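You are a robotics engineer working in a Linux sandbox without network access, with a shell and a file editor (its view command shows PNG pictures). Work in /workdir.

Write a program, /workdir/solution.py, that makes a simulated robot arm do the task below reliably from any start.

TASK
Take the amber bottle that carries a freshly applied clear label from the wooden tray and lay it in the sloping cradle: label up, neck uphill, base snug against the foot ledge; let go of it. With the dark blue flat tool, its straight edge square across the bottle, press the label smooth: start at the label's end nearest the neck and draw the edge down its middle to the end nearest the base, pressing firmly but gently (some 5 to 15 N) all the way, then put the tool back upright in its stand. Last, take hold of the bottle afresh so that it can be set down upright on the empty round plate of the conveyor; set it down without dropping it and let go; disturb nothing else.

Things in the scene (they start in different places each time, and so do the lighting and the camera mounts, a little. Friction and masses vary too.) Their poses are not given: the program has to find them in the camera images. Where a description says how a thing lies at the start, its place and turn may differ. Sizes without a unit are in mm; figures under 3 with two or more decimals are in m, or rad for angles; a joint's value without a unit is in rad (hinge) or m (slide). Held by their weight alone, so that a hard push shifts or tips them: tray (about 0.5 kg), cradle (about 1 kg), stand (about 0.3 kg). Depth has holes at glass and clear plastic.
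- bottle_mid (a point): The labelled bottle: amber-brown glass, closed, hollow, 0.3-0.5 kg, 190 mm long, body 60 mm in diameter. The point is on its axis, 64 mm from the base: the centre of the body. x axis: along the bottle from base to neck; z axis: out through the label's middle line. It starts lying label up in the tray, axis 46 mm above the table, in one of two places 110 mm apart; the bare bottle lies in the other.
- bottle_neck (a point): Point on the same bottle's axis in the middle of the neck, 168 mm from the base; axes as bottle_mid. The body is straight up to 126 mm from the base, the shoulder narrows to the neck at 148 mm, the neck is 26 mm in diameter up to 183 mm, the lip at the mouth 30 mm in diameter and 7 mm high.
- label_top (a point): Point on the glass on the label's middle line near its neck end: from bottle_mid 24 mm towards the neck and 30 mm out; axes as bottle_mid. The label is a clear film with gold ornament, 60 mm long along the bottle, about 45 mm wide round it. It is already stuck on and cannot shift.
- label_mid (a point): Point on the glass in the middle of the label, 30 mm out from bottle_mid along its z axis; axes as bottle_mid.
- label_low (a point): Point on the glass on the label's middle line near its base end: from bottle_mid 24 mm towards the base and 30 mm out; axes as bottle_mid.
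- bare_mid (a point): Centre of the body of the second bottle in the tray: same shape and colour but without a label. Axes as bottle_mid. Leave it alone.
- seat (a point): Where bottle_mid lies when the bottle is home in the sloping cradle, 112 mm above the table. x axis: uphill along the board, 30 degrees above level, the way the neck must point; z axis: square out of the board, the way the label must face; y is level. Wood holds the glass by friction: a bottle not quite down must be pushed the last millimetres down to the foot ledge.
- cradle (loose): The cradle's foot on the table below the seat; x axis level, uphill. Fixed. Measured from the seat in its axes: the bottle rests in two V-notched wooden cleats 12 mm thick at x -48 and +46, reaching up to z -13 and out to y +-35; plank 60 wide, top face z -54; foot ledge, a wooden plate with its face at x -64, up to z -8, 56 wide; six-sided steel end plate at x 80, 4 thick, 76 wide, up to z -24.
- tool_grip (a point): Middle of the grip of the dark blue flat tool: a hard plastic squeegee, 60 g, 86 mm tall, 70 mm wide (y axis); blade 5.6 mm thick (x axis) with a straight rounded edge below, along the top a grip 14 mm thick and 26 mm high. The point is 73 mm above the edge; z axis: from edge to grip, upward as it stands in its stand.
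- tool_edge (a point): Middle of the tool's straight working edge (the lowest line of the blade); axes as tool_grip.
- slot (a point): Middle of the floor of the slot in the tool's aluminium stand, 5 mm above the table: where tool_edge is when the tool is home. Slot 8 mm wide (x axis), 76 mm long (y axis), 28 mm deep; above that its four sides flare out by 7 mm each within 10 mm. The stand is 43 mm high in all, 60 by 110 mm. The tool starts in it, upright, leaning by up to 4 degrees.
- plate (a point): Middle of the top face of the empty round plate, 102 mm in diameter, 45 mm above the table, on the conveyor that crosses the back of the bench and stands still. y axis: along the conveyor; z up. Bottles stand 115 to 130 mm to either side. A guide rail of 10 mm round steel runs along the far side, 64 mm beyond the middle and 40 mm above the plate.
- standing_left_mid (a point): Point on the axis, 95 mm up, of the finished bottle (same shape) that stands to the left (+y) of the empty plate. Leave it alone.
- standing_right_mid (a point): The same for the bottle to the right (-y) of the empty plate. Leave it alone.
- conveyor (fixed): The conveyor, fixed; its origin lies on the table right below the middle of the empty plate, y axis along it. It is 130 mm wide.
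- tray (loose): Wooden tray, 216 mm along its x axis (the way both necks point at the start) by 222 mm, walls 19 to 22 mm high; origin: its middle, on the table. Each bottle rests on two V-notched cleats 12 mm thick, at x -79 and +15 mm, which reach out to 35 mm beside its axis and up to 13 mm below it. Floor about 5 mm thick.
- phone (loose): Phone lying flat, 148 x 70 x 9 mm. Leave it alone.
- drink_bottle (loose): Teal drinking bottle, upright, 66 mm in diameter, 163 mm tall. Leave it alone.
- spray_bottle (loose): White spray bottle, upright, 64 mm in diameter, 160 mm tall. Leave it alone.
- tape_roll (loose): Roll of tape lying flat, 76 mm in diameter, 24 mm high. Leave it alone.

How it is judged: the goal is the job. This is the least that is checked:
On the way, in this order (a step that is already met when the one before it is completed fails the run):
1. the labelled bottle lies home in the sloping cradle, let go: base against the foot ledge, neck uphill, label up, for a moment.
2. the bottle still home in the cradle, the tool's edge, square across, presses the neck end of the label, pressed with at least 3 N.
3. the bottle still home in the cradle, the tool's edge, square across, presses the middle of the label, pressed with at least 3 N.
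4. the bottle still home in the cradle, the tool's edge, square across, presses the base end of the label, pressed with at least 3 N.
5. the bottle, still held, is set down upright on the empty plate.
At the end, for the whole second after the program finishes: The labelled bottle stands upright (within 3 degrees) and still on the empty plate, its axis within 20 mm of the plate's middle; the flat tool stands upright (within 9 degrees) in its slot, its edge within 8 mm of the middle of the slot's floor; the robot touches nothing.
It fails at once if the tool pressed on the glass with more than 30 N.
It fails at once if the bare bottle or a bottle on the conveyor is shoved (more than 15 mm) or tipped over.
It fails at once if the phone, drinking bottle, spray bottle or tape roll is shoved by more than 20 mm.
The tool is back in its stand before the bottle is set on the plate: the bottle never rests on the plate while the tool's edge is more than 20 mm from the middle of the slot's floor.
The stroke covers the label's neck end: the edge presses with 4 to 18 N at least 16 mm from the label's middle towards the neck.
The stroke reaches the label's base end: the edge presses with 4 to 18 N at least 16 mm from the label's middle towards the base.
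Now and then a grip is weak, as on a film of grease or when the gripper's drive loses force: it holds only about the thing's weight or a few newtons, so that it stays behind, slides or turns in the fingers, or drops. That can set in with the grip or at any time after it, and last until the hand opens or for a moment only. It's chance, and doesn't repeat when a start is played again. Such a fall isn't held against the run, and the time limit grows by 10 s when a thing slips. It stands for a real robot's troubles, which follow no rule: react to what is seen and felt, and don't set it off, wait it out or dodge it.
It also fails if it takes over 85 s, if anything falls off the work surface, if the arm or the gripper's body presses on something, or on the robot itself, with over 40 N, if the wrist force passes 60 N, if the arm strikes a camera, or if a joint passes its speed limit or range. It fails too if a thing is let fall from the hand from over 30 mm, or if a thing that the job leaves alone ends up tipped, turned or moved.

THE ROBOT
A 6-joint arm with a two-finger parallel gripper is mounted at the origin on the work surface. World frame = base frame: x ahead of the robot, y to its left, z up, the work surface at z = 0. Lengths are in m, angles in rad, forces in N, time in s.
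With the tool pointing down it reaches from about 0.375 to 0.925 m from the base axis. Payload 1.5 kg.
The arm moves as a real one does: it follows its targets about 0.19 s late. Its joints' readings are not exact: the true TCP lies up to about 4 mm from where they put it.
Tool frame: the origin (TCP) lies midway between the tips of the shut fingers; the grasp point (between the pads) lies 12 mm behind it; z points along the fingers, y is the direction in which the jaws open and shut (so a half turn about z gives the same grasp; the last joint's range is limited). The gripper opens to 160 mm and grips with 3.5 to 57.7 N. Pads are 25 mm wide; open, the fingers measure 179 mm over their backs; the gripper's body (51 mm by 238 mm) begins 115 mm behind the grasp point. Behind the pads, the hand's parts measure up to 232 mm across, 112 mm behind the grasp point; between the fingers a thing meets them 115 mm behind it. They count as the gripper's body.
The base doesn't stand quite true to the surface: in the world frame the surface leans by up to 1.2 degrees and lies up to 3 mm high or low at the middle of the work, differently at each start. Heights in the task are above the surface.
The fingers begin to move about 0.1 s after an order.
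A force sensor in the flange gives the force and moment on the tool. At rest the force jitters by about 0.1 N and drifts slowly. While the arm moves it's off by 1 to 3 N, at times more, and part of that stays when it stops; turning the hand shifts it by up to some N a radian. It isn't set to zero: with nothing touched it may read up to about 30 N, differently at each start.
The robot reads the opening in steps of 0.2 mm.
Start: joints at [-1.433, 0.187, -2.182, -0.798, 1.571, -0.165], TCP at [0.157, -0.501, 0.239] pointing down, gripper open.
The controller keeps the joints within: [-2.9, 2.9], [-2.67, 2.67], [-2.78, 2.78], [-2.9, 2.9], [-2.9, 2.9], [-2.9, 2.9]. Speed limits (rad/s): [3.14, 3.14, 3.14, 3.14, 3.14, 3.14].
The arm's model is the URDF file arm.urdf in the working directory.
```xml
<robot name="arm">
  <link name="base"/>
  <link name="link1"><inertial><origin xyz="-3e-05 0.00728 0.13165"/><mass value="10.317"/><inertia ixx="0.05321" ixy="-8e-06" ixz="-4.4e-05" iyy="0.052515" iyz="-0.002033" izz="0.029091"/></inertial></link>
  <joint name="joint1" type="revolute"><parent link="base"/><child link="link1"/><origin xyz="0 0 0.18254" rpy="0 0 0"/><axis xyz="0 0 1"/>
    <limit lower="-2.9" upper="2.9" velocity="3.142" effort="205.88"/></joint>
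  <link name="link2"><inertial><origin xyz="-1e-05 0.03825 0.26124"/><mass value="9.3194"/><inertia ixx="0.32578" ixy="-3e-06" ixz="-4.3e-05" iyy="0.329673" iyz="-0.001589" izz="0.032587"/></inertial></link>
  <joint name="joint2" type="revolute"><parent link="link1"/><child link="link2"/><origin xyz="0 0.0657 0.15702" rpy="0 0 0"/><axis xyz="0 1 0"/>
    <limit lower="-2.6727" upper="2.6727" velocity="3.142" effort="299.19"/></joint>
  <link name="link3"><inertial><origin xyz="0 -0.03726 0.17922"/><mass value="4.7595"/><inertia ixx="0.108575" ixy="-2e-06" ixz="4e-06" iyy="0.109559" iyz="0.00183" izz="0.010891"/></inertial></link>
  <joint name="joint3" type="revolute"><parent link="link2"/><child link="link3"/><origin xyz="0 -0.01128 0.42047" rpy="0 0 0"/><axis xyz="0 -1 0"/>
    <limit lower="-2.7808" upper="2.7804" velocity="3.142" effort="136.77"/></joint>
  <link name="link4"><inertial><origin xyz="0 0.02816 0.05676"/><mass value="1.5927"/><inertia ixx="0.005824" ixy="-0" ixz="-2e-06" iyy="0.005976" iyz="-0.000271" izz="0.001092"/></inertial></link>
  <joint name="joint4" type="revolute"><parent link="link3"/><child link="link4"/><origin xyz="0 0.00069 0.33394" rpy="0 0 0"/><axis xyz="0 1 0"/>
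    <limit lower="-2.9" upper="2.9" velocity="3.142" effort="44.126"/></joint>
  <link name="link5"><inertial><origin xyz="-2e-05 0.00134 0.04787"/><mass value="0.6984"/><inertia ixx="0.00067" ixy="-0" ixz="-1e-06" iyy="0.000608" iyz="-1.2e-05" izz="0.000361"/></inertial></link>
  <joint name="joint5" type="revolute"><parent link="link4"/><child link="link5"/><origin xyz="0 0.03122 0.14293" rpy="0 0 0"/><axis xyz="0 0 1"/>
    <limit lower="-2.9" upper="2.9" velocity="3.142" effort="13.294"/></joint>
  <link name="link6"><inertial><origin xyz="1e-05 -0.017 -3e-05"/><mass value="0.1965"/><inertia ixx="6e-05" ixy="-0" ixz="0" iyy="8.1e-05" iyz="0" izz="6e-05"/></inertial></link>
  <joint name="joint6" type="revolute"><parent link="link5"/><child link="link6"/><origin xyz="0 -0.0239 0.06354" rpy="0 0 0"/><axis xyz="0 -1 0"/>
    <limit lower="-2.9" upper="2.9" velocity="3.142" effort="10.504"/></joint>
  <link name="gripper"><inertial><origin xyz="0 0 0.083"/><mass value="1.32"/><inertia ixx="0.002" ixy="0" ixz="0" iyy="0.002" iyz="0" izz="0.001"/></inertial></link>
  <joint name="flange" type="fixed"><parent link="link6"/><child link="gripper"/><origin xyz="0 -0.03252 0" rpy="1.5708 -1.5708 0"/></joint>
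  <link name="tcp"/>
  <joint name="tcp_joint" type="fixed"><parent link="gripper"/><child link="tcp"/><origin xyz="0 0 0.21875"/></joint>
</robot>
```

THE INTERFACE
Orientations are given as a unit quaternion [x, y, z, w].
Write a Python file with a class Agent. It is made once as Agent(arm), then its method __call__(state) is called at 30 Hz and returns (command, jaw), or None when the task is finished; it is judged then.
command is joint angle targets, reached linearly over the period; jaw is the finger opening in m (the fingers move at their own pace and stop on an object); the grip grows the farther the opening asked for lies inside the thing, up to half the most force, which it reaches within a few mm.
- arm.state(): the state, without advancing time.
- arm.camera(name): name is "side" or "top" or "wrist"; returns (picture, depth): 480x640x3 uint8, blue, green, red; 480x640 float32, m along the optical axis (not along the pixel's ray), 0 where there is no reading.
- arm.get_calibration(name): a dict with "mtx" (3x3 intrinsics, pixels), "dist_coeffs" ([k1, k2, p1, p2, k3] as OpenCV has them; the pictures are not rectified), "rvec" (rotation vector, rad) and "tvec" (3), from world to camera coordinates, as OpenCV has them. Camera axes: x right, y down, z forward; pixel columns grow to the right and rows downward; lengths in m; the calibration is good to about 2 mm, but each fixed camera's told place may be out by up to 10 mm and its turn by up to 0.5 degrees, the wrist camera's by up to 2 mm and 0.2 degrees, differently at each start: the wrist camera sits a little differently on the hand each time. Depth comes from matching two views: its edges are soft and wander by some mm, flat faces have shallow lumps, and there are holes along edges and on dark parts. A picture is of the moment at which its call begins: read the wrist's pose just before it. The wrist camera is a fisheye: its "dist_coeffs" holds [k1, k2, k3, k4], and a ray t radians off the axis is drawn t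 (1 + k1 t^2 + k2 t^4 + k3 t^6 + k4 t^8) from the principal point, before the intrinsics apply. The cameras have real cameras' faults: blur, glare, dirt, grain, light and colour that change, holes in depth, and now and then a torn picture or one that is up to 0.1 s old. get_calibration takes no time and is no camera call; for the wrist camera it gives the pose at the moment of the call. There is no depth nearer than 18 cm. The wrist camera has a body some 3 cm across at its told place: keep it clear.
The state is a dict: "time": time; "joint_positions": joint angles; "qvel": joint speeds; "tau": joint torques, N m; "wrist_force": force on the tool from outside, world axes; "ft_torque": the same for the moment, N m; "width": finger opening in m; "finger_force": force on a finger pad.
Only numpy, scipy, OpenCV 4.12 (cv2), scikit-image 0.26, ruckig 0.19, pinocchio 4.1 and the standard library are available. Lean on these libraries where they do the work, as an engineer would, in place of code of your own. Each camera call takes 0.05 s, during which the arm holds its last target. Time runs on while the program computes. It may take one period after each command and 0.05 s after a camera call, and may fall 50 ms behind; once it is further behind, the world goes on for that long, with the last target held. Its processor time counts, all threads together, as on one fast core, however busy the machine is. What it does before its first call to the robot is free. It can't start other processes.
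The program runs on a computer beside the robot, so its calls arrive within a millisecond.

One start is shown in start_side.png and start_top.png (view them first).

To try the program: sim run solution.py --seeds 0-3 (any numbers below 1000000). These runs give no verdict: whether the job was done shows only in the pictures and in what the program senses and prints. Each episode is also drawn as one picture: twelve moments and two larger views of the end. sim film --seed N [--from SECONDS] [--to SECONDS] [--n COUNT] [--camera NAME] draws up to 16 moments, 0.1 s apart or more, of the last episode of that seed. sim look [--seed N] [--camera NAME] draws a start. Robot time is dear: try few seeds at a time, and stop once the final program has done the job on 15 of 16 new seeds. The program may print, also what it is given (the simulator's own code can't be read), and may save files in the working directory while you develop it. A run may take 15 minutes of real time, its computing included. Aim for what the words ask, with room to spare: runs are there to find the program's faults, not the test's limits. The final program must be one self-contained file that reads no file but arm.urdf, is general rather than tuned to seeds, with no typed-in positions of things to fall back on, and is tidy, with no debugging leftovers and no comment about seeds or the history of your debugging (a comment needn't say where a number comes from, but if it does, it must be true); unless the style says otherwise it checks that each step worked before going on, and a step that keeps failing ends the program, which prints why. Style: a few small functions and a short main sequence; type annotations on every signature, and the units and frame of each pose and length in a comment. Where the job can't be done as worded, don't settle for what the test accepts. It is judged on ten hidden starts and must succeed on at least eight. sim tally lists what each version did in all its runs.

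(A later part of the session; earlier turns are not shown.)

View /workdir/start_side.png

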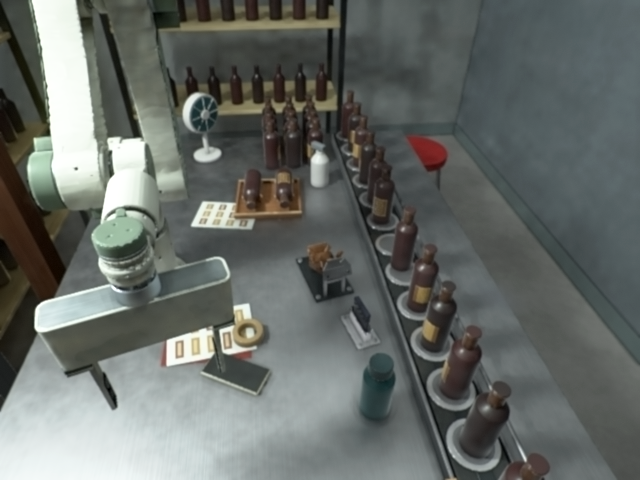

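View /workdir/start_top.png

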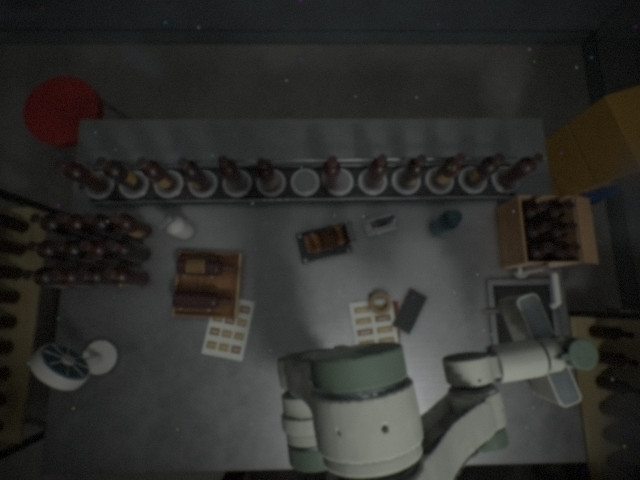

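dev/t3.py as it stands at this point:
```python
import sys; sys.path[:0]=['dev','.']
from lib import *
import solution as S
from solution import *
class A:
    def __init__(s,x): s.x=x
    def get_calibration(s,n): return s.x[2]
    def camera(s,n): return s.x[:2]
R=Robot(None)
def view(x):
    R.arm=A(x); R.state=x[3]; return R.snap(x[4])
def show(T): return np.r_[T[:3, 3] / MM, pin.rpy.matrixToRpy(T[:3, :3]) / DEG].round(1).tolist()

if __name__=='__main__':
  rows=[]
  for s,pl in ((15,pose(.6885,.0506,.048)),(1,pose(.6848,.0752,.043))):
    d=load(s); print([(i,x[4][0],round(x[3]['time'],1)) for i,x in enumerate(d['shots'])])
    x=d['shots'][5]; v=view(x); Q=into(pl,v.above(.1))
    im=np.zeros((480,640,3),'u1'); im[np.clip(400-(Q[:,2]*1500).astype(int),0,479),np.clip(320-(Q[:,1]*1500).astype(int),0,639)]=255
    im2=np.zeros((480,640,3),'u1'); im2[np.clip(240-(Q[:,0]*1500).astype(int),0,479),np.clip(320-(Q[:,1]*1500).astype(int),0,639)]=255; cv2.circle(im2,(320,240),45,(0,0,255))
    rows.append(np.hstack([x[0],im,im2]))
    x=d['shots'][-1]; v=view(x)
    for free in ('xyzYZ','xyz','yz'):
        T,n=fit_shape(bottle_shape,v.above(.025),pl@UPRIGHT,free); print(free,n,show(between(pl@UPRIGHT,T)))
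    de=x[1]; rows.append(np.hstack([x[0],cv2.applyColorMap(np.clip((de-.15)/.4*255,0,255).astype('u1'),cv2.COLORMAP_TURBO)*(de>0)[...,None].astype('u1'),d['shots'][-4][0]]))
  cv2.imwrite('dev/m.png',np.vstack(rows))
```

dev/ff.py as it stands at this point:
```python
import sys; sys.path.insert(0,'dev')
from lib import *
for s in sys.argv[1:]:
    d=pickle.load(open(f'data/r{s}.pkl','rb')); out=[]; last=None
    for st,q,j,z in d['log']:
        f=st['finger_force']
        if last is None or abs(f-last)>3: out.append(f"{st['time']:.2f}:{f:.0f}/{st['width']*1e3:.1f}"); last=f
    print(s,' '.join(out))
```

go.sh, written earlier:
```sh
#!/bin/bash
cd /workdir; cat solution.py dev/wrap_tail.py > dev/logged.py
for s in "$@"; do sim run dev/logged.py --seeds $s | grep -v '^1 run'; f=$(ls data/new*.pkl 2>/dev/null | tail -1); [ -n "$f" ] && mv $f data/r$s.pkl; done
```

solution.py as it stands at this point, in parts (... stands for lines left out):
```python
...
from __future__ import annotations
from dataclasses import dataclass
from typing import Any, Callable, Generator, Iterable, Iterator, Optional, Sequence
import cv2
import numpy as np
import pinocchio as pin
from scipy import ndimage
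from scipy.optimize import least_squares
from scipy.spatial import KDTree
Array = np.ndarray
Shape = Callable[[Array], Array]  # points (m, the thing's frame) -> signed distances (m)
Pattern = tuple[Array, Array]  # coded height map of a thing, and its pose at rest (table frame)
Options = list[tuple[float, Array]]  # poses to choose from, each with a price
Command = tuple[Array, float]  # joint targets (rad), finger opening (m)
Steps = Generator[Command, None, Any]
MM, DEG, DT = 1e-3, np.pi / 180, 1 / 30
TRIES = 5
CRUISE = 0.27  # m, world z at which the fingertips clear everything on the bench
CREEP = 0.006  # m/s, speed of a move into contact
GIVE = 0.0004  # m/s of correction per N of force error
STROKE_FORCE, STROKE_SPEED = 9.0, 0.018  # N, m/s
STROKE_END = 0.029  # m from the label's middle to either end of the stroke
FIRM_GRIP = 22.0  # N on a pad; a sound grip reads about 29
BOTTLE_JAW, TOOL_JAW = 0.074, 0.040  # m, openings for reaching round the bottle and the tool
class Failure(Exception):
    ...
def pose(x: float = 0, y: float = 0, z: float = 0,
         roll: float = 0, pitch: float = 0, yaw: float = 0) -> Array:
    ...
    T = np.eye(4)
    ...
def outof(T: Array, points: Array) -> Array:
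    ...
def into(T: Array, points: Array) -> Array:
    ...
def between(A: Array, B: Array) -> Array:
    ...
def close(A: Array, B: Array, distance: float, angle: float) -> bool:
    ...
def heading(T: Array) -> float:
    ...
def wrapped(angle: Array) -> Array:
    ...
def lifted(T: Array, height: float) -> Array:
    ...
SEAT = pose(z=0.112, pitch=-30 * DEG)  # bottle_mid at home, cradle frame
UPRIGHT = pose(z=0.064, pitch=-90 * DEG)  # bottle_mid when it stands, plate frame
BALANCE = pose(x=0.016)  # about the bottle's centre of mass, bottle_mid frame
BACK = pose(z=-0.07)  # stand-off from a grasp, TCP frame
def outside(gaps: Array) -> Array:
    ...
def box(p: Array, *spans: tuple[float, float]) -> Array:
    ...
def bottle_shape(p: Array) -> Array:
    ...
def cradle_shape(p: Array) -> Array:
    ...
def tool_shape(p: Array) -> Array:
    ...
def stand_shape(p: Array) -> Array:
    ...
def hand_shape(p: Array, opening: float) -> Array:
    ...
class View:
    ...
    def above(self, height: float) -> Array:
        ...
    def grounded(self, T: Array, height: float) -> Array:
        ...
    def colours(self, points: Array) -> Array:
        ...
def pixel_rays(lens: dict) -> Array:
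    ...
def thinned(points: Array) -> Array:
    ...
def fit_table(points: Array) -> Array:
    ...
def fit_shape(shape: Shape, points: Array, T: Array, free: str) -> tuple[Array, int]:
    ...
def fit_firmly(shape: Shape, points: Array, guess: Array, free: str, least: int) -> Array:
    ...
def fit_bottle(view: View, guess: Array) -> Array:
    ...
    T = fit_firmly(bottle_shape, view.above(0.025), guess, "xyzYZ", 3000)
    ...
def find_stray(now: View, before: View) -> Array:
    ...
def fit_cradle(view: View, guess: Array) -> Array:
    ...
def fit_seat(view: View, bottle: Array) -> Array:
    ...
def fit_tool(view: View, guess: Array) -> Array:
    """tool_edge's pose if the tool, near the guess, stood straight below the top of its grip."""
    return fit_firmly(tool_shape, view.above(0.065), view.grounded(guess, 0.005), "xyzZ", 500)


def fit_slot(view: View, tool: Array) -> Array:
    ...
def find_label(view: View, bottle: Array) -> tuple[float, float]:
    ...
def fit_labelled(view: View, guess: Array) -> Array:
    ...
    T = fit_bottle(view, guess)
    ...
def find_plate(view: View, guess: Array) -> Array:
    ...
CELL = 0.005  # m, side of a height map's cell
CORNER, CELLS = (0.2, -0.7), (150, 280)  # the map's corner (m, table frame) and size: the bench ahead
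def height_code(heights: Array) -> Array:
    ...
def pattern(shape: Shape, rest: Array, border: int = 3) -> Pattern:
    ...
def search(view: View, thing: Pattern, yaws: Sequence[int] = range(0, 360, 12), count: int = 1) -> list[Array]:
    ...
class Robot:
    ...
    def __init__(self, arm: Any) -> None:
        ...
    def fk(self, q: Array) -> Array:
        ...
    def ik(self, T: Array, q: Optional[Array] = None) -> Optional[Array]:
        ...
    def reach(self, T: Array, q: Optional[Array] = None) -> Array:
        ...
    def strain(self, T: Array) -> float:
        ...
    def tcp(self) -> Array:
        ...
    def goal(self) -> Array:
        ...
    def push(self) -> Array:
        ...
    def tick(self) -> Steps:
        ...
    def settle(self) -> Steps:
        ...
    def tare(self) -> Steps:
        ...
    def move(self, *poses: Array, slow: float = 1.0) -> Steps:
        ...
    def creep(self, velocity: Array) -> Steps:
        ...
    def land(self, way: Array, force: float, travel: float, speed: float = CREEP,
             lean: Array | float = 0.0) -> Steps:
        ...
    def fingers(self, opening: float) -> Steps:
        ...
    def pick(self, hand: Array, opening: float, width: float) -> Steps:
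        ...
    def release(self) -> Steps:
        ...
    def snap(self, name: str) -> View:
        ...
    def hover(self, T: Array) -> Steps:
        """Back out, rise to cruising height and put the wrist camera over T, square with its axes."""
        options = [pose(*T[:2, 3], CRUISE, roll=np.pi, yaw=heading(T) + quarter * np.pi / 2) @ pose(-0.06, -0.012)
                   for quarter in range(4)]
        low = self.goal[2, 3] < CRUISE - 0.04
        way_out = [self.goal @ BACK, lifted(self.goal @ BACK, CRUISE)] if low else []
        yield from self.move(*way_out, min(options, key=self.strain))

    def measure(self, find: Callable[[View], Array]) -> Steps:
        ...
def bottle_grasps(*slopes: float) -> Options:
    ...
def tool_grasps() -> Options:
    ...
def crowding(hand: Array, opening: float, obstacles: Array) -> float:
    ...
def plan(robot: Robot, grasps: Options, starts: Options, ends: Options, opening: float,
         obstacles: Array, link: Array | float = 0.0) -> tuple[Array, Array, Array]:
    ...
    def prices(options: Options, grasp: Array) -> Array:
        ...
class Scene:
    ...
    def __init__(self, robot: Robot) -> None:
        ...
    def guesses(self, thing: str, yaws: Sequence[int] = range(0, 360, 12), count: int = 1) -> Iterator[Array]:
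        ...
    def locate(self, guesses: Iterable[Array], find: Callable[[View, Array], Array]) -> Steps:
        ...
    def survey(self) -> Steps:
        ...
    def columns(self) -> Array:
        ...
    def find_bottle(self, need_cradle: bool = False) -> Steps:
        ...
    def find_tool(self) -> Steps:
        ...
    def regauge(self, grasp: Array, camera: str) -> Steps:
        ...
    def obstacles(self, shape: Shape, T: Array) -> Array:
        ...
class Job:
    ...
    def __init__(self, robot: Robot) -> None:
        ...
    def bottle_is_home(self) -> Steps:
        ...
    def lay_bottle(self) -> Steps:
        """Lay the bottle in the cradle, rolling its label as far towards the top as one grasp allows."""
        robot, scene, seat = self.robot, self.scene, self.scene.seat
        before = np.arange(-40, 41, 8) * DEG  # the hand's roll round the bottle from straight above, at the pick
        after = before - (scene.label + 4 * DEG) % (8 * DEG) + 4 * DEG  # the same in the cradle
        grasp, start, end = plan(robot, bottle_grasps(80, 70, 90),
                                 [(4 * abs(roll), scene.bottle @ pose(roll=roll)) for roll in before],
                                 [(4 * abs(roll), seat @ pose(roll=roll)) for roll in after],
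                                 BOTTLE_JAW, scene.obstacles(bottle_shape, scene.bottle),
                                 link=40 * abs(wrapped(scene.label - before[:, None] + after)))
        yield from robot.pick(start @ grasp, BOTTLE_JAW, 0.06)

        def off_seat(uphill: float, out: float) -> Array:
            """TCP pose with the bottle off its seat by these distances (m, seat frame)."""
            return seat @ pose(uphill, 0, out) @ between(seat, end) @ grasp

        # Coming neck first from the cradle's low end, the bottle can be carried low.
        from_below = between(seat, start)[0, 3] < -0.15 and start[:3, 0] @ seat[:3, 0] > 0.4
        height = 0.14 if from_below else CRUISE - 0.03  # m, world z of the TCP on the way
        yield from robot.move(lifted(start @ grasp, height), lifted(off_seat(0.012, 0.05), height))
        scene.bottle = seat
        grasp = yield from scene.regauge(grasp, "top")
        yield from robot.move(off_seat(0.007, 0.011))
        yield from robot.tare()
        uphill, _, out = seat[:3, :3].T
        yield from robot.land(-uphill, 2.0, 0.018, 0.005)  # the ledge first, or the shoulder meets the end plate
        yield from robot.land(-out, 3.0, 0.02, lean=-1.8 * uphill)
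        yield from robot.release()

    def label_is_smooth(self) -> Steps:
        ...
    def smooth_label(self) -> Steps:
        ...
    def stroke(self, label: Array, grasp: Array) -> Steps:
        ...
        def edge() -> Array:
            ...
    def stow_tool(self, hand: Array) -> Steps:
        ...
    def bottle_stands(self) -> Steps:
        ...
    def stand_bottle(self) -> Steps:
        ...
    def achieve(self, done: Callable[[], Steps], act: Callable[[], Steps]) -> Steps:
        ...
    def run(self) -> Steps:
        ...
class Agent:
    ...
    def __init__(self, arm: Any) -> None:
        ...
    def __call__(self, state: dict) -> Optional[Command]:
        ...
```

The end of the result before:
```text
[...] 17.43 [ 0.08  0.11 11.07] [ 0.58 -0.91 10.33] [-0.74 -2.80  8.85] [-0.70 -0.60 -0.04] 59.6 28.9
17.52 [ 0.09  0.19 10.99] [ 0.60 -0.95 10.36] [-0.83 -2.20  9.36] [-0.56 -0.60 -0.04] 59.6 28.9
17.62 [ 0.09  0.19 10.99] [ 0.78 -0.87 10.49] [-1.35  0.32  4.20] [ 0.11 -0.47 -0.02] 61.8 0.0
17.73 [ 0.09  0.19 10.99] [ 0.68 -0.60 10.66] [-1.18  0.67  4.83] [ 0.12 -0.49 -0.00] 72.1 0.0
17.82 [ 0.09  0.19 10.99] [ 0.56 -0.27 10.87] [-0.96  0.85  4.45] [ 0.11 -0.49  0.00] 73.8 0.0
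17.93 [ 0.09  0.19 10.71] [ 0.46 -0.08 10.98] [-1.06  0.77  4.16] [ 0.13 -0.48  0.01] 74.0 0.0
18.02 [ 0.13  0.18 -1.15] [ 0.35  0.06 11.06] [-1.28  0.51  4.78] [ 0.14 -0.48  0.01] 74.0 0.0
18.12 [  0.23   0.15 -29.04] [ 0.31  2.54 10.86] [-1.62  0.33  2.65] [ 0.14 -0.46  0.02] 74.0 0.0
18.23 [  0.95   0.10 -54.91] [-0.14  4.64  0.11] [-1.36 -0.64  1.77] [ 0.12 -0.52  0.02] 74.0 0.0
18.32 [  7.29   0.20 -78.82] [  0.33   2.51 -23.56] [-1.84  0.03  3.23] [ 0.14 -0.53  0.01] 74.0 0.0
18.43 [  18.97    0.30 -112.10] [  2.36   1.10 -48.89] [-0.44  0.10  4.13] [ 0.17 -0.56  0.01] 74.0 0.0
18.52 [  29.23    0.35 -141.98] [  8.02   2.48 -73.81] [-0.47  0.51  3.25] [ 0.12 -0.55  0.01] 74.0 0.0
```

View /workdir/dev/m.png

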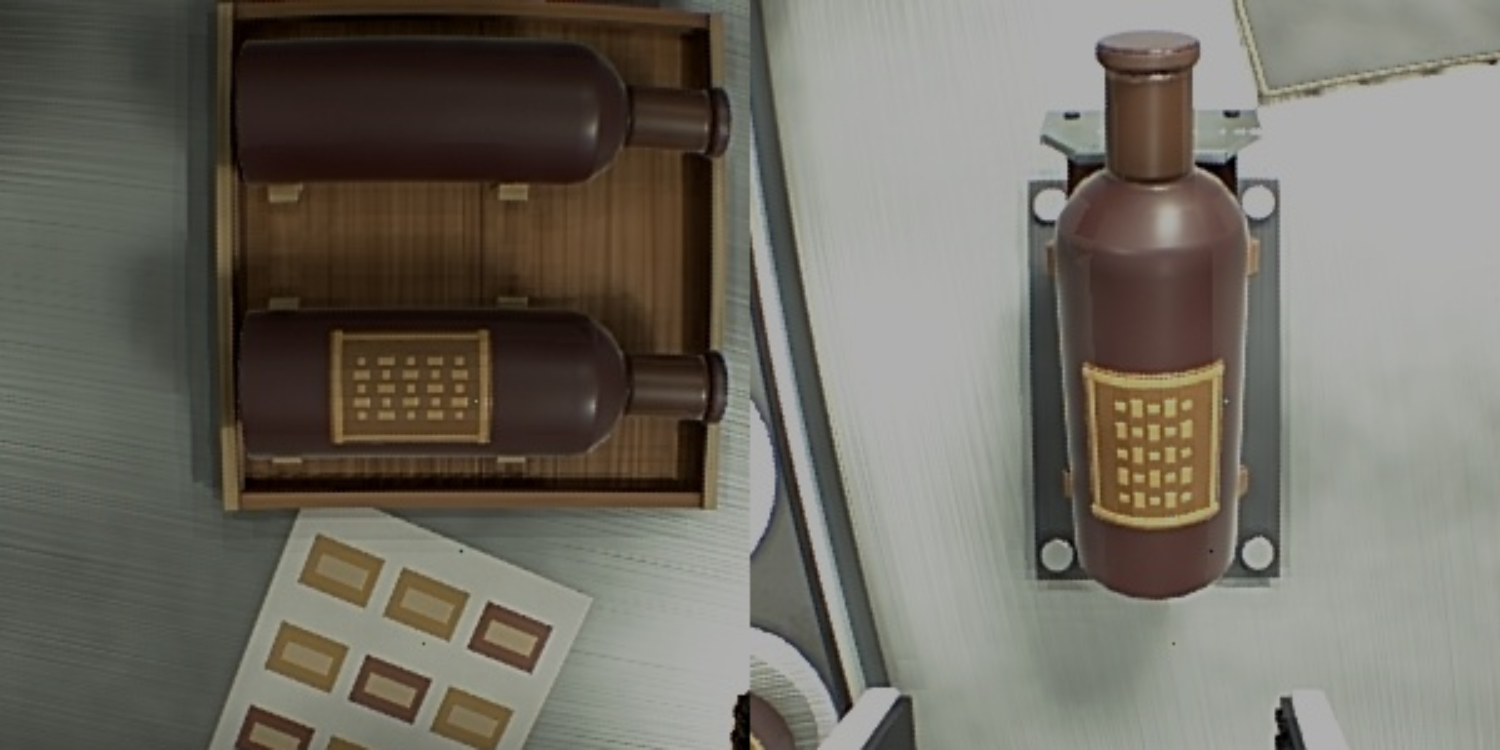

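```bash
cd /workdir; python3 - <<'E'
s=open('solution.py').read()
def rep(a,b):
    global s
    assert s.count(a)==1,a
    s=s.replace(a,b)
rep("robot.land(-out, 3.0, 0.02, lean","robot.land(-out, 6.0, 0.02, lean")
rep('''        low = self.goal[2, 3] < CRUISE - 0.04
        way_out = [self.goal @ BACK, lifted(self.goal @ BACK, CRUISE)] if low else []
        yield from self.move(*way_out, min(options, key=self.strain))
''','''        if self.goal[2, 3] < CRUISE - 0.04:
            yield from self.move(self.goal @ BACK, slow=1.8)
        yield from self.move(lifted(self.goal, CRUISE), min(options, key=self.strain))
''')
open('solution.py','w').write(s)
E
sim run solution.py --seeds 2000-2003 | grep -v drawn; sim run solution.py --seeds 2004-2007 | grep -v drawn
```

```text
seed 2000: ran (66.58 s, 2.18 s of it while the program computed)
  peaks (forces smoothed over 0.04 s; joint_speed as a share of its limit): {'wrist_N': 9.56, 'joint_speed': 0.75}
  printed:
    Bottle in the cradle: 0.4 mm off the ledge, label at 0 degrees.
    Stroke from +29 to -28 mm at 7.6 to 9.6 N.
    Trouble in smooth_label: the pictures do not agree.
    Done: the bottle stands 6 mm from the plate's middle.
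seed 2001: ran (76.5 s, 2.03 s of it while the program computed)
  peaks (forces smoothed over 0.04 s; joint_speed as a share of its limit): {'wrist_N': 11.2, 'joint_speed': 0.72}
  printed:
    Bottle in the cradle: 0.2 mm off the ledge, label at 1 degrees.
    The tool is not held firmly enough to press with.
    Stroke from +29 to -28 mm at 7.7 to 11.4 N.
    Done: the bottle stands 3 mm from the plate's middle.
seed 2002: ran (65.28 s, 1.82 s of it while the program computed)
  peaks (forces smoothed over 0.04 s; joint_speed as a share of its limit): {'wrist_N': 10.36, 'joint_speed': 0.75}
  printed:
    Bottle in the cradle: 0.7 mm off the ledge, label at 0 degrees.
    Stroke from +29 to -28 mm at 8.1 to 10.6 N.
    Done: the bottle stands 3 mm from the plate's middle.
seed 2003: ran (58.38 s, 1.74 s of it while the program computed)
  peaks (forces smoothed over 0.04 s; joint_speed as a share of its limit): {'wrist_N': 11.05, 'joint_speed': 0.73}
  printed:
    Bottle in the cradle: 0.8 mm off the ledge, label at 2 degrees.
    Stroke from +29 to -28 mm at 7.5 to 11.4 N.
    Done: the bottle stands 2 mm from the plate's middle.
4 run
seed 2004: ran (59.89 s, 1.76 s of it while the program computed)
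  peaks (forces smoothed over 0.04 s; joint_speed as a share of its limit): {'wrist_N': 8.94, 'joint_speed': 0.72}
  printed:
    Bottle in the cradle: 0.5 mm off the ledge, label at 0 degrees.
    Stroke from +29 to -29 mm at 6.8 to 9.5 N.
    Done: the bottle stands 2 mm from the plate's middle.
seed 2005: ran (61.16 s, 1.93 s of it while the program computed)
  peaks (forces smoothed over 0.04 s; joint_speed as a share of its limit): {'wrist_N': 10.97, 'joint_speed': 0.73}
  printed:
    Bottle in the cradle: 0.4 mm off the ledge, label at 2 degrees.
    Stroke from +29 to -28 mm at 7.7 to 11.0 N.
    Done: the bottle stands 5 mm from the plate's middle.
seed 2006: ran (62.02 s, 1.77 s of it while the program computed)
  peaks (forces smoothed over 0.04 s; joint_speed as a share of its limit): {'wrist_N': 10.47, 'joint_speed': 0.74}
  printed:
    Bottle in the cradle: 0.2 mm off the ledge, label at 3 degrees.
    Stroke from +29 to -29 mm at 6.6 to 10.8 N.
    Done: the bottle stands 3 mm from the plate's middle.
seed 2007: ran (62.18 s, 1.77 s of it while the program computed)
  peaks (forces smoothed over 0.04 s; joint_speed as a share of its limit): {'wrist_N': 9.59, 'joint_speed': 0.75}
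  printed:
    Bottle in the cradle: 1.0 mm off the ledge, label at 2 degrees.
    Stroke from +29 to -28 mm at 7.0 to 9.5 N.
    Done: the bottle stands 2 mm from the plate's middle.
4 run
```

```bash
cd /workdir; dev/go.sh 2000 | grep -E "seed|Trouble|label_is|Done"; cat > dev/t8.py <<'E'
import sys; sys.path[:0]=['dev','.']
from t3 import *
P=pattern(lambda p: np.minimum(stand_shape(p), tool_shape(p)), pose(z=0.005))
for s in (2000,1004,11,15,21,16,17,18,19,1):
    d=load(s)['shots']; g=search(view(d[0]),P,range(0,180,12))[0]; last=None; o=[]
    for x in d:
        if x[4]!='wrist' or x[3]['time']<15 or np.linalg.norm(g[:2,3]-campose(x[2])[:2,3])>.05: last=None; continue
        T=fit_tool(view(x),g)
        if last is not None: o.append([show(between(last,T))[i] for i in (0,1,5)])
        last=T
    print(s,o)
E
python3 dev/t8.py
```

```text
seed 2000: ran (64.41 s, 2.01 s of it while the program computed)
      22.7 label_is_smooth (False, [-1.3, 0.0, -0.8, 0.0, -0.0, 0.0], [506.7, -374.9, 17.8, 1.0, 0.4, 170.4])
      46.4 label_is_smooth (True, [0.3, -0.0, -0.8, 0.0, 0.0, -0.0], [509.4, -374.1, 17.7, 0.9, 0.4, 170.2])
    Done: the bottle stands 5 mm from the plate's middle.
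seed 2000 drawn, picture: /workdir/pics/film_56_2000.png
2000 [[-0.3, -2.3, -0.5], [0.2, 0.7, 0.2], [-0.4, -1.5, 1.0], [-0.2, 2.2, -1.3], [-0.3, -2.0, 0.1]]
1004 [[0.3, 0.6, 1.0], [-0.1, -0.3, -1.5], [0.1, 0.4, 1.0]]
11 [[-0.3, -0.4, 2.3], [0.0, -1.1, -2.9], [-0.0, 1.0, 0.6], [-2.2, 0.6, -1.5], [-0.0, -2.3, 0.6], [0.1, 2.3, 1.1], [-0.4, 0.2, 0.1]]
15 [[0.1, -1.4, -1.1], [4.5, 0.3, 0.7], [-0.0, 0.5, 0.4]]
21 [[-0.0, 2.9, 1.7], [0.7, 1.1, -1.0], [-1.0, -4.4, 1.3], [2.2, -0.5, 0.3], [-0.3, 0.9, 1.2]]
16 [[-0.0, 4.1, 0.7], [0.4, -3.9, -0.1], [-0.5, 0.2, -0.9], [-0.1, 3.7, -0.7], [0.2, 0.2, -0.5]]
17 [[-0.4, 1.5, -2.4], [-0.3, 1.7, 3.6], [-0.3, -3.4, -4.9], [0.7, -0.6, 2.7], [-0.1, 3.5, -0.8], [-0.3, -4.1, -1.1], [0.5, 1.4, 1.2], [-1.7, 2.9, 2.7], [-0.1, -3.4, -0.8], [0.2, 0.8, -2.5], [0.2, 1.1, 1.7]]
18 [[-0.7, 2.4, 0.3], [0.6, -0.2, -1.2], [-0.3, -1.0, 0.3], [0.4, 1.3, 0.0], [-0.5, 1.6, 0.2]]
19 [[0.2, 3.2, -0.1], [0.2, -2.6, 0.5], [-0.5, 2.9, -1.4], [-0.0, -0.4, -0.9], [0.2, -1.3, 1.1], [6.6, -1.7, 0.2], [0.1, 3.6, -0.0], [0.0, -2.1, 0.2], [-0.0, 1.7, -0.2]]
1 [[-0.1, -0.2, 0.6], [3.8, 2.5, -0.4], [0.2, 0.4, 0.6]]
```

```bash
cd /workdir; cat > dev/t8.py <<'E'
import sys; sys.path[:0]=['dev','.']
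from t3 import *
P=pattern(lambda p: np.minimum(stand_shape(p), tool_shape(p)), pose(z=0.005))
def ft(view,guess,mode):
    T=fit_tool(view,guess); p=into(T,view.points); p=p[(abs(p[:,0])<.014)&(abs(p[:,1])<.046)&(abs(p[:,2]-.086)<.005)]
    if mode==0:
        c=p[:,:2].mean(0); a=np.linalg.svd(p[:,:2]-c,full_matrices=False)[2][0]; return T@pose(*c,yaw=np.arctan(-a[0]/a[1])),np.ptp(p[:,:2],axis=0)
    c,sz,a=cv2.minAreaRect(np.float32(p[:,:2]/MM)); return T@pose(c[0]*MM,c[1]*MM,yaw=((a+45)%90-45)*DEG),sz
for mode in (0,1):
  al=[]
  for s in (2000,1004,11,15,21,16,17,18,19,1):
    d=load(s)['shots']; g=search(view(d[0]),P,range(0,180,12))[0]; last=None; o=[]
    for x in d:
        if x[4]!='wrist' or x[3]['time']<15 or np.linalg.norm(g[:2,3]-campose(x[2])[:2,3])>.05: last=None; continue
        T,sz=ft(view(x),g,mode)
        if last is not None and x[3]['time']-t<1: o.append([show(between(last,T))[i] for i in (0,1,5)])
        last=T; t=x[3]['time']
    al+=o
  al=np.array(al); print(mode,al.std(0),abs(al).max(0),len(al),sz)
E
python3 dev/t8.py
```

```text
0 [0.1983 0.7537 0.5519] [0.4 3.  1.4] 45 [0.0152 0.0676]
1 [0.3218 0.4926 0.6076] [0.8 1.3 1.4] 45 (67.5675277709961, 14.86137866973877)
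```

```bash
cd /workdir; python3 - <<'E'
s=open('solution.py').read()
a='''    return fit_firmly(tool_shape, view.above(0.065), view.grounded(guess, 0.005), "xyzZ", 500)
'''
assert a in s
s=s.replace(a,'''    T = fit_firmly(tool_shape, view.above(0.065), view.grounded(guess, 0.005), "xyzZ", 500)
    local = into(T, view.points) / MM  # mm, tool_edge frame
    top = local[(abs(local - (0, 0, 86)) < (14, 46, 5)).all(1), :2]
    (x, y), _, degrees = cv2.minAreaRect(np.float32(top))  # the flat top's outline fixes place and turn
    return T @ pose(x * MM, y * MM, yaw=((degrees + 45) % 90 - 45) * DEG)
''')
open('solution.py','w').write(s)
E
for r in 3000-3003 3004-3007; do sim run solution.py --seeds $r | grep -v drawn; done
```

```text
seed 3000: ran (59.26 s, 1.72 s of it while the program computed)
  peaks (forces smoothed over 0.04 s; joint_speed as a share of its limit): {'wrist_N': 8.85, 'joint_speed': 0.74}
  printed:
    Bottle in the cradle: 0.2 mm off the ledge, label at 2 degrees.
    Stroke from +29 to -28 mm at 7.2 to 9.4 N.
    Done: the bottle stands 3 mm from the plate's middle.
seed 3001: ran (66.08 s, 2.15 s of it while the program computed)
  peaks (forces smoothed over 0.04 s; joint_speed as a share of its limit): {'wrist_N': 8.12, 'joint_speed': 0.73}
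  printed:
    Bottle in the cradle: -0.2 mm off the ledge, label at -5 degrees.
    Trouble in smooth_label: the thing slipped out of the fingers.
    Stroke from +29 to -28 mm at 6.8 to 9.1 N.
    Done: the bottle stands 3 mm from the plate's middle.
seed 3002: ran (62.34 s, 1.77 s of it while the program computed)
  peaks (forces smoothed over 0.04 s; joint_speed as a share of its limit): {'wrist_N': 9.26, 'joint_speed': 0.75}
  printed:
    Bottle in the cradle: 0.7 mm off the ledge, label at 0 degrees.
    Stroke from +29 to -28 mm at 6.5 to 9.7 N.
    Done: the bottle stands 4 mm from the plate's middle.
seed 3003: ran (59.28 s, 1.78 s of it while the program computed)
  peaks (forces smoothed over 0.04 s; joint_speed as a share of its limit): {'wrist_N': 9.16, 'joint_speed': 0.72}
  printed:
    Bottle in the cradle: 0.2 mm off the ledge, label at 1 degrees.
    Stroke from +29 to -28 mm at 7.0 to 10.3 N.
    Done: the bottle stands 7 mm from the plate's middle.
4 run
seed 3004: ran (71.0 s, 2.27 s of it while the program computed)
  peaks (forces smoothed over 0.04 s; joint_speed as a share of its limit): {'wrist_N': 9.34, 'joint_speed': 0.73}
  printed:
    Bottle in the cradle: 0.1 mm off the ledge, label at 1 degrees.
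    Trouble in smooth_label: the thing slipped out of the fingers.
    Trouble in smooth_label: the thing slipped out of the fingers.
    Stroke from +29 to -29 mm at 7.0 to 9.7 N.
    Done: the bottle stands 5 mm from the plate's middle.
seed 3005: ran (63.67 s, 1.73 s of it while the program computed)
  peaks (forces smoothed over 0.04 s; joint_speed as a share of its limit): {'wrist_N': 9.49, 'joint_speed': 0.75}
  printed:
    Bottle in the cradle: 0.5 mm off the ledge, label at 0 degrees.
    Stroke from +30 to -29 mm at 6.5 to 9.4 N.
    Done: the bottle stands 6 mm from the plate's middle.
seed 3006: ran (61.87 s, 1.83 s of it while the program computed)
  peaks (forces smoothed over 0.04 s; joint_speed as a share of its limit): {'wrist_N': 9.43, 'joint_speed': 0.74}
  printed:
    Bottle in the cradle: 0.3 mm off the ledge, label at 0 degrees.
    Stroke from +29 to -28 mm at 7.1 to 9.8 N.
    Done: the bottle stands 9 mm from the plate's middle.
seed 3007: ran (62.1 s, 1.73 s of it while the program computed)
  peaks (forces smoothed over 0.04 s; joint_speed as a share of its limit): {'wrist_N': 14.01, 'joint_speed': 0.75}
  printed:
    Bottle in the cradle: 0.8 mm off the ledge, label at -1 degrees.
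    Stroke from +28 to -28 mm at 7.7 to 13.8 N.
    Done: the bottle stands 5 mm from the plate's middle.
4 run
```

```bash
cd /workdir; sim film --seed 3004 --from 24 --to 33 --n 16 --camera wrist; cp pics/$(ls -t pics | head -1) dev/m.png; dev/go.sh 3004 3001 | grep -E "seed|Trouble|label_is|Done|plan|tool"| cut -c1-150; python3 dev/ff.py 3004 3001
```

View /workdir/dev/m.png

```text
picture: /workdir/pics/part_1_3004.png
seed 3004: ran (60.84 s, 2.08 s of it while the program computed)
      plan 0 5 5 clear mm [10, 14] q3 [-2.49, -2.6] [ 26. -33.  -5.] 0.10s
      22.1 label_is_smooth (False, [1.2, 0.0, -0.5, -0.0, 0.0, 0.0], [495.6, -316.4, 11.7, -0.5, -0.7, 11.6])
      plan 8 0 1 clear mm [46, 58] q3 [-2.14, -2.44] [  2. -27.  58.] 0.07s
      45.1 label_is_smooth (True, [-6.9, -0.0, -0.8, 0.0, 0.0, 0.0], [497.5, -316.8, 12.1, -0.5, -0.9, 11.9])
      plan 0 3 9 clear mm [35, 16] q3 [-2.59, -2.06] [  53. -117. -105.] 0.18s
    Done: the bottle stands 4 mm from the plate's middle.
      counts {'cradxyZ': (10163, 10332), 'cradxy': (566, 609), 'bottxyzYZ': (8719, 12899), 'bottxyzY': (253, 569), 'toolxyzZ': (1013, 1202), 'stanx': 
seed 3004 drawn, picture: /workdir/pics/film_65_3004.png
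seed 3001: ran (60.86 s, 2.19 s of it while the program computed)
      plan 0 6 6 clear mm [7, 14] q3 [-2.2, -2.41] [27. 38. -7.] 0.17s
      23.1 label_is_smooth (False, [-0.0, 0.0, -0.6, 0.0, 0.0, 0.0], [553.3, -187.6, 6.9, 1.1, -0.5, 8.4])
      plan 4 1 1 clear mm [6, 54] q3 [-2.26, -2.36] [-17.  19.  54.] 0.12s
      45.2 label_is_smooth (True, [-6.4, 0.0, -0.9, 0.0, 0.0, 0.0], [553.6, -187.6, 7.3, 1.1, -0.3, 8.6])
      plan 0 3 9 clear mm [22, 7] q3 [-2.46, -2.07] [  45.  119. -111.] 0.17s
    Done: the bottle stands 4 mm from the plate's middle.
      counts {'cradxyZ': (10090, 10265), 'cradxy': (549, 602), 'bottxyzYZ': (9063, 13188), 'bottxyzY': (417, 615), 'toolxyzZ': (993, 1120), 'stanx': (
seed 3001 drawn, picture: /workdir/pics/film_66_3001.png
3004 0.00:0/159.9 10.02:29/59.6 17.80:0/61.8 25.74:29/13.8 41.61:0/16.2 49.44:29/59.6 56.19:0/61.8
3001 0.00:0/159.9 11.67:29/59.2 19.08:0/61.5 26.58:3/14.7 26.62:29/13.8 42.52:0/16.2 49.80:6/61.5 49.83:29/59.6 56.22:0/61.8
```

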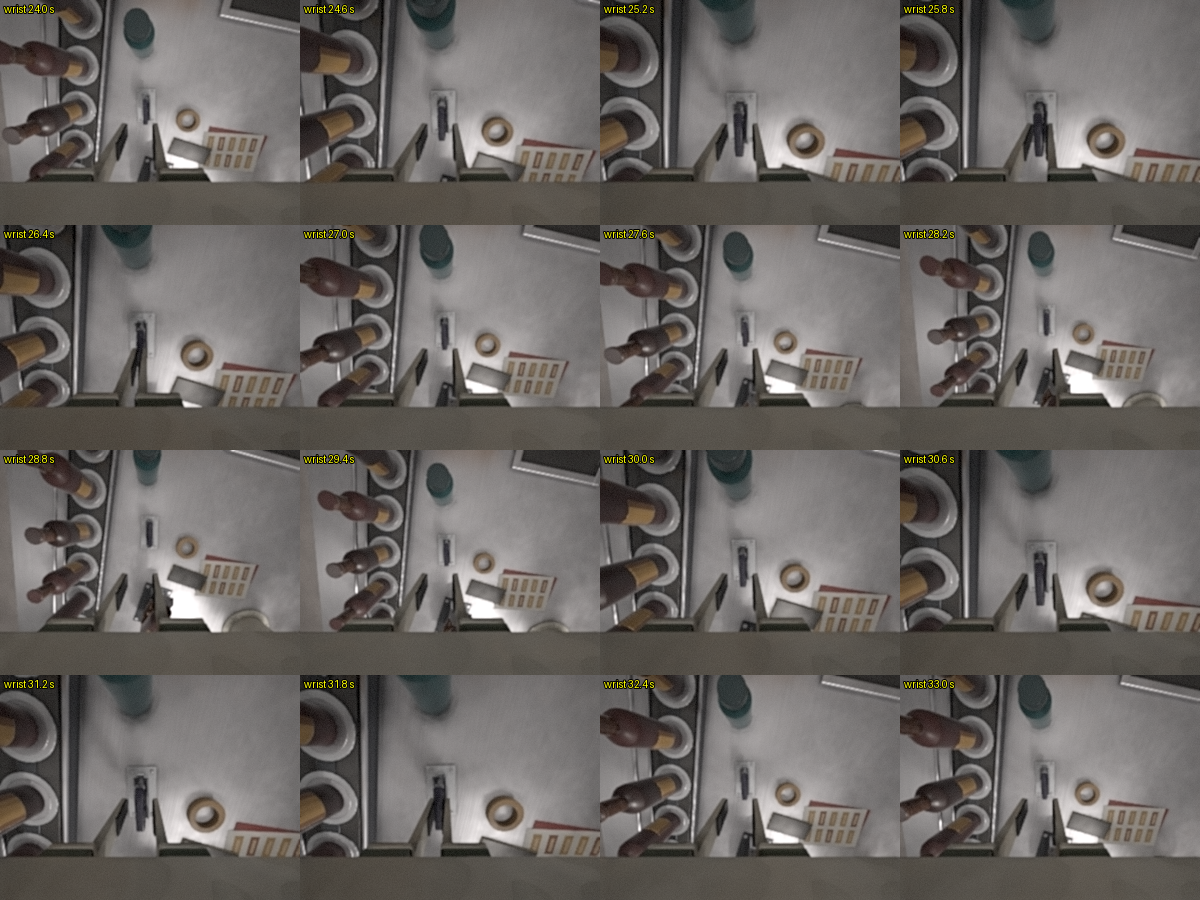

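```bash
cd /workdir; for r in 3008-3011 3012-3015; do sim run solution.py --seeds $r | grep -v drawn; done; sim tally; python3 -c "
import cv2,glob,numpy as np
ims=[]
for s in range(3000,3016):
    f=sorted(glob.glob(f'pics/film_*_{s}.png'),key=lambda f:int(f.split('_')[1]))[0]; im=cv2.imread(f)[675:]
    ims.append(np.hstack([cv2.resize(im[20:330,100:500],(240,186)),cv2.resize(im[110:290,780:1080],(310,186))]))
cv2.imwrite('dev/m.png',np.vstack([np.hstack(ims[i:i+4]) for i in range(0,16,4)]))"
```

View /workdir/dev/m.png

```text
seed 3008: ran (60.23 s, 1.77 s of it while the program computed)
  peaks (forces smoothed over 0.04 s; joint_speed as a share of its limit): {'wrist_N': 9.31, 'joint_speed': 0.73}
  printed:
    Bottle in the cradle: 0.3 mm off the ledge, label at -1 degrees.
    Stroke from +29 to -28 mm at 6.5 to 9.4 N.
    Done: the bottle stands 4 mm from the plate's middle.
seed 3009: ran (59.04 s, 1.88 s of it while the program computed)
  peaks (forces smoothed over 0.04 s; joint_speed as a share of its limit): {'wrist_N': 9.58, 'joint_speed': 0.73}
  printed:
    Bottle in the cradle: 0.6 mm off the ledge, label at -2 degrees.
    Stroke from +29 to -29 mm at 7.3 to 9.7 N.
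    Done: the bottle stands 1 mm from the plate's middle.
seed 3010: ran (63.75 s, 1.85 s of it while the program computed)
  peaks (forces smoothed over 0.04 s; joint_speed as a share of its limit): {'wrist_N': 9.76, 'joint_speed': 0.74}
  printed:
    Bottle in the cradle: 0.1 mm off the ledge, label at 0 degrees.
    Stroke from +29 to -28 mm at 6.5 to 9.8 N.
    Done: the bottle stands 9 mm from the plate's middle.
seed 3011: ran (60.55 s, 1.75 s of it while the program computed)
  peaks (forces smoothed over 0.04 s; joint_speed as a share of its limit): {'wrist_N': 10.54, 'joint_speed': 0.74}
  printed:
    Bottle in the cradle: 0.8 mm off the ledge, label at 4 degrees.
    Stroke from +29 to -29 mm at 8.1 to 10.7 N.
    Done: the bottle stands 5 mm from the plate's middle.
4 run
seed 3012: ran (61.3 s, 1.78 s of it while the program computed)
  peaks (forces smoothed over 0.04 s; joint_speed as a share of its limit): {'wrist_N': 8.96, 'joint_speed': 0.74}
  printed:
    Bottle in the cradle: 0.5 mm off the ledge, label at -2 degrees.
    Stroke from +29 to -28 mm at 6.8 to 9.3 N.
    Done: the bottle stands 9 mm from the plate's middle.
seed 3013: ran (60.97 s, 1.8 s of it while the program computed)
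  peaks (forces smoothed over 0.04 s; joint_speed as a share of its limit): {'wrist_N': 9.1, 'joint_speed': 0.73}
  printed:
    Bottle in the cradle: 0.7 mm off the ledge, label at -1 degrees.
    Stroke from +29 to -28 mm at 6.4 to 9.3 N.
    Done: the bottle stands 2 mm from the plate's middle.
seed 3014: ran (59.99 s, 1.72 s of it while the program computed)
  peaks (forces smoothed over 0.04 s; joint_speed as a share of its limit): {'wrist_N': 9.22, 'joint_speed': 0.71}
  printed:
    Bottle in the cradle: -0.3 mm off the ledge, label at 3 degrees.
    Stroke from +29 to -28 mm at 7.2 to 9.7 N.
    Done: the bottle stands 4 mm from the plate's middle.
seed 3015: ran (61.25 s, 1.72 s of it while the program computed)
  peaks (forces smoothed over 0.04 s; joint_speed as a share of its limit): {'wrist_N': 10.42, 'joint_speed': 0.75}
  printed:
    Bottle in the cradle: 0.6 mm off the ledge, label at 0 degrees.
    Stroke from +29 to -28 mm at 7.7 to 10.1 N.
    Done: the bottle stands 2 mm from the plate's middle.
4 run
versions 1-12: 32 runs
version 13, dev/logged.py: 1 runs, on seeds 15; peak wrist force 9 N, highest fall 119 mm, largest shift of a thing to be left alone 0 mm
version 14, dev/logged.py: 1 runs, on seeds 21; peak wrist force 9 N, highest fall 190 mm, largest shift of a thing to be left alone 1 mm
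version 15, dev/logged.py: 1 runs, on seeds 15; peak wrist force 11 N, highest fall 141 mm, largest shift of a thing to be left alone 3 mm
version 16, dev/logged.py: 1 runs, on seeds 11; peak wrist force 15 N, highest fall 41 mm, largest shift of a thing to be left alone 2 mm
version 17, dev/logged.py: 1 runs, on seeds 11; peak wrist force 10 N, highest fall 0 mm, largest shift of a thing to be left alone 2 mm
version 18, solution.py: 8 runs, on seeds 1000-1007; peak wrist force 13 N, highest fall 0 mm, largest shift of a thing to be left alone 2 mm
version 19, dev/logged.py: 1 runs, on seeds 1004; peak wrist force 11 N, highest fall 0 mm, largest shift of a thing to be left alone 2 mm
version 20, dev/logged.py: 1 runs, on seeds 11; peak wrist force 10 N, highest fall 34 mm, largest shift of a thing to be left alone 1 mm
version 21, solution.py: 8 runs, on seeds 2000-2007; peak wrist force 11 N, highest fall 0 mm, largest shift of a thing to be left alone 2 mm
version 22, dev/logged.py: 1 runs, on seeds 2000; peak wrist force 10 N, highest fall 0 mm, largest shift of a thing to be left alone 0 mm
version 23, solution.py as it stands: 16 runs, on seeds 3000-3015; peak wrist force 14 N, highest fall 0 mm, largest shift of a thing to be left alone 2 mm
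version 24, dev/logged.py: 2 runs, on seeds 3001,3004; peak wrist force 9 N, highest fall 0 mm, largest shift of a thing to be left alone 0 mm
```

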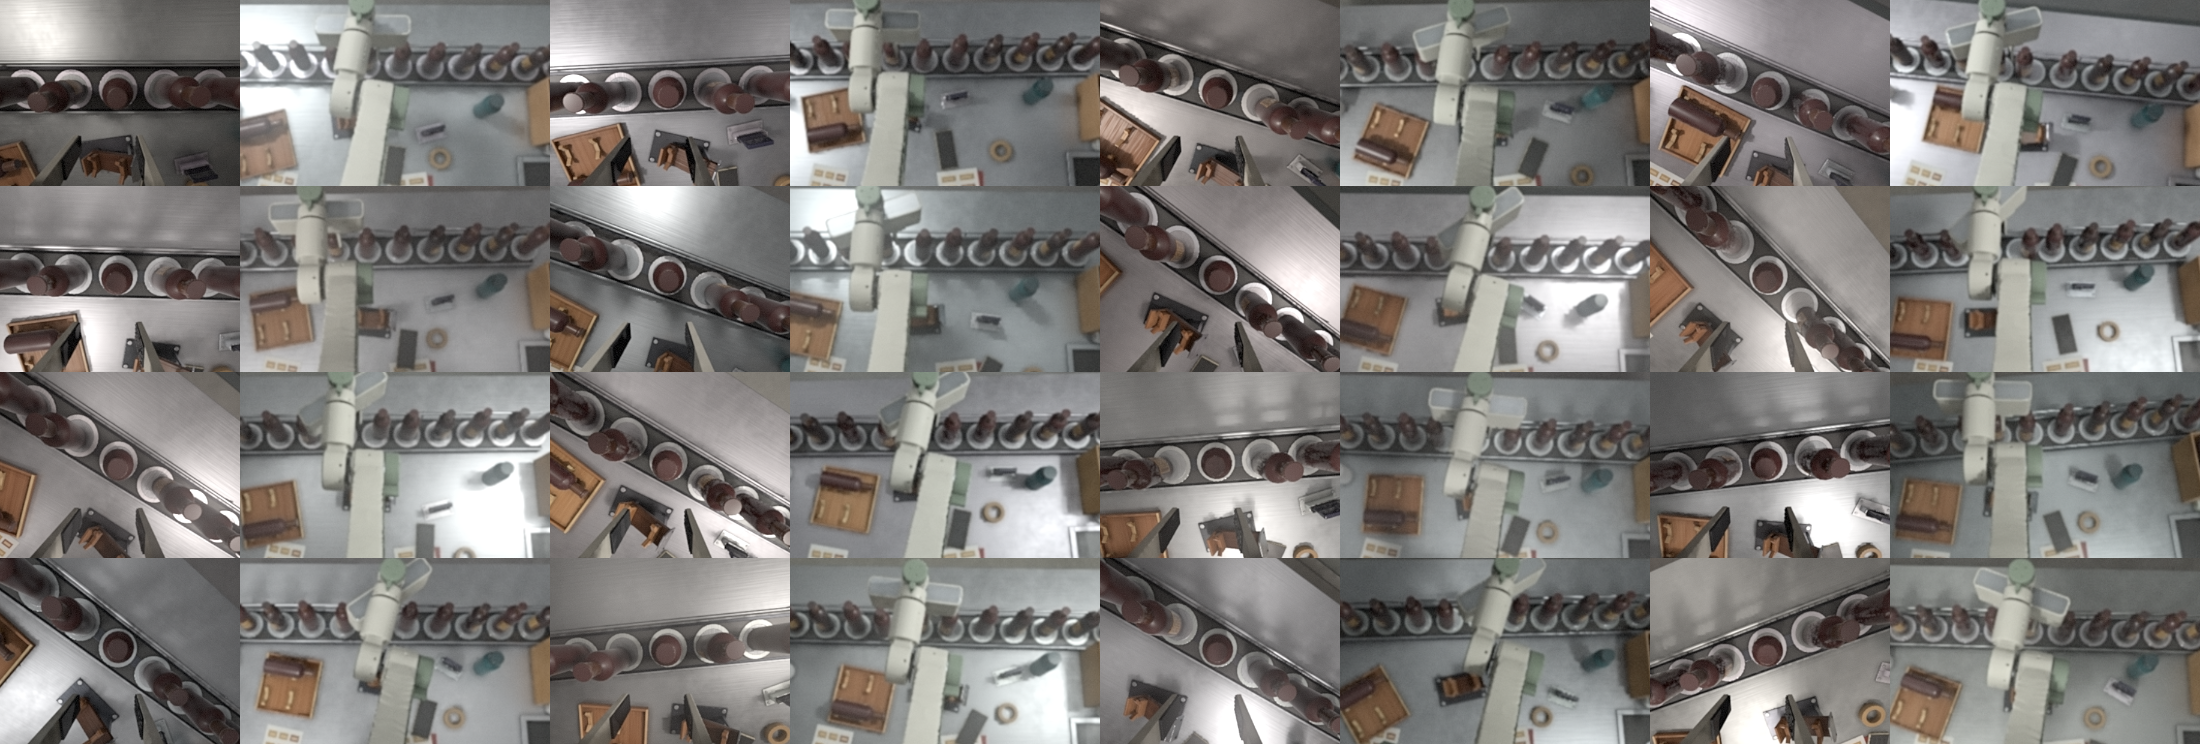

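```bash
cd /workdir; python3 - <<'E'
import ast,re
src=open('solution.py').read(); t=ast.parse(src)
for n in ast.walk(t):
    if isinstance(n,ast.FunctionDef):
        if n.returns is None or any(a.annotation is None for a in n.args.args+([n.args.vararg] if n.args.vararg else []) if a.arg!='self'): print('unannotated',n.name)
        if len(re.findall(r'\b'+n.name+r'\b',src))<2 and not n.name.startswith('__'): print('unused',n.name)
    if isinstance(n,(ast.Import,ast.ImportFrom)):
        for a in n.names:
            if len(re.findall(r'\b'+(a.asname or a.name)+r'\b',src))<2: print('import',a.name)
E
grep -nE "seed|dbg|pickle|open\(|print\(" solution.py; wc -l solution.py; rm -rf data
```

```text
import annotations
664:            print("The bottle is not where it should be: searching the bench.")
693:        print("The bottle has moved in the fingers: allowing for it.")
718:        print(f"Bottle in the cradle: {uphill / MM:.1f} mm off the ledge, label at {scene.label / DEG:.0f} degrees.")
783:            print("The tool is not held firmly enough to press with.")
789:                print("The tool gave way in the fingers during the stroke.")
792:        print(f"Stroke from {first[0] / MM:+.0f} to {edge()[0] / MM:+.0f} mm "
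823:            print("The bottle cannot be taken slantwise where it is: putting it in the cradle first.")
847:                print(f"Trouble in {act.__name__}: {failure}.")
861:            print(f"Done: the bottle stands {off / MM:.0f} mm from the plate's middle.")
863:            print(f"Stopped: {failure}.")
875 solution.py
```

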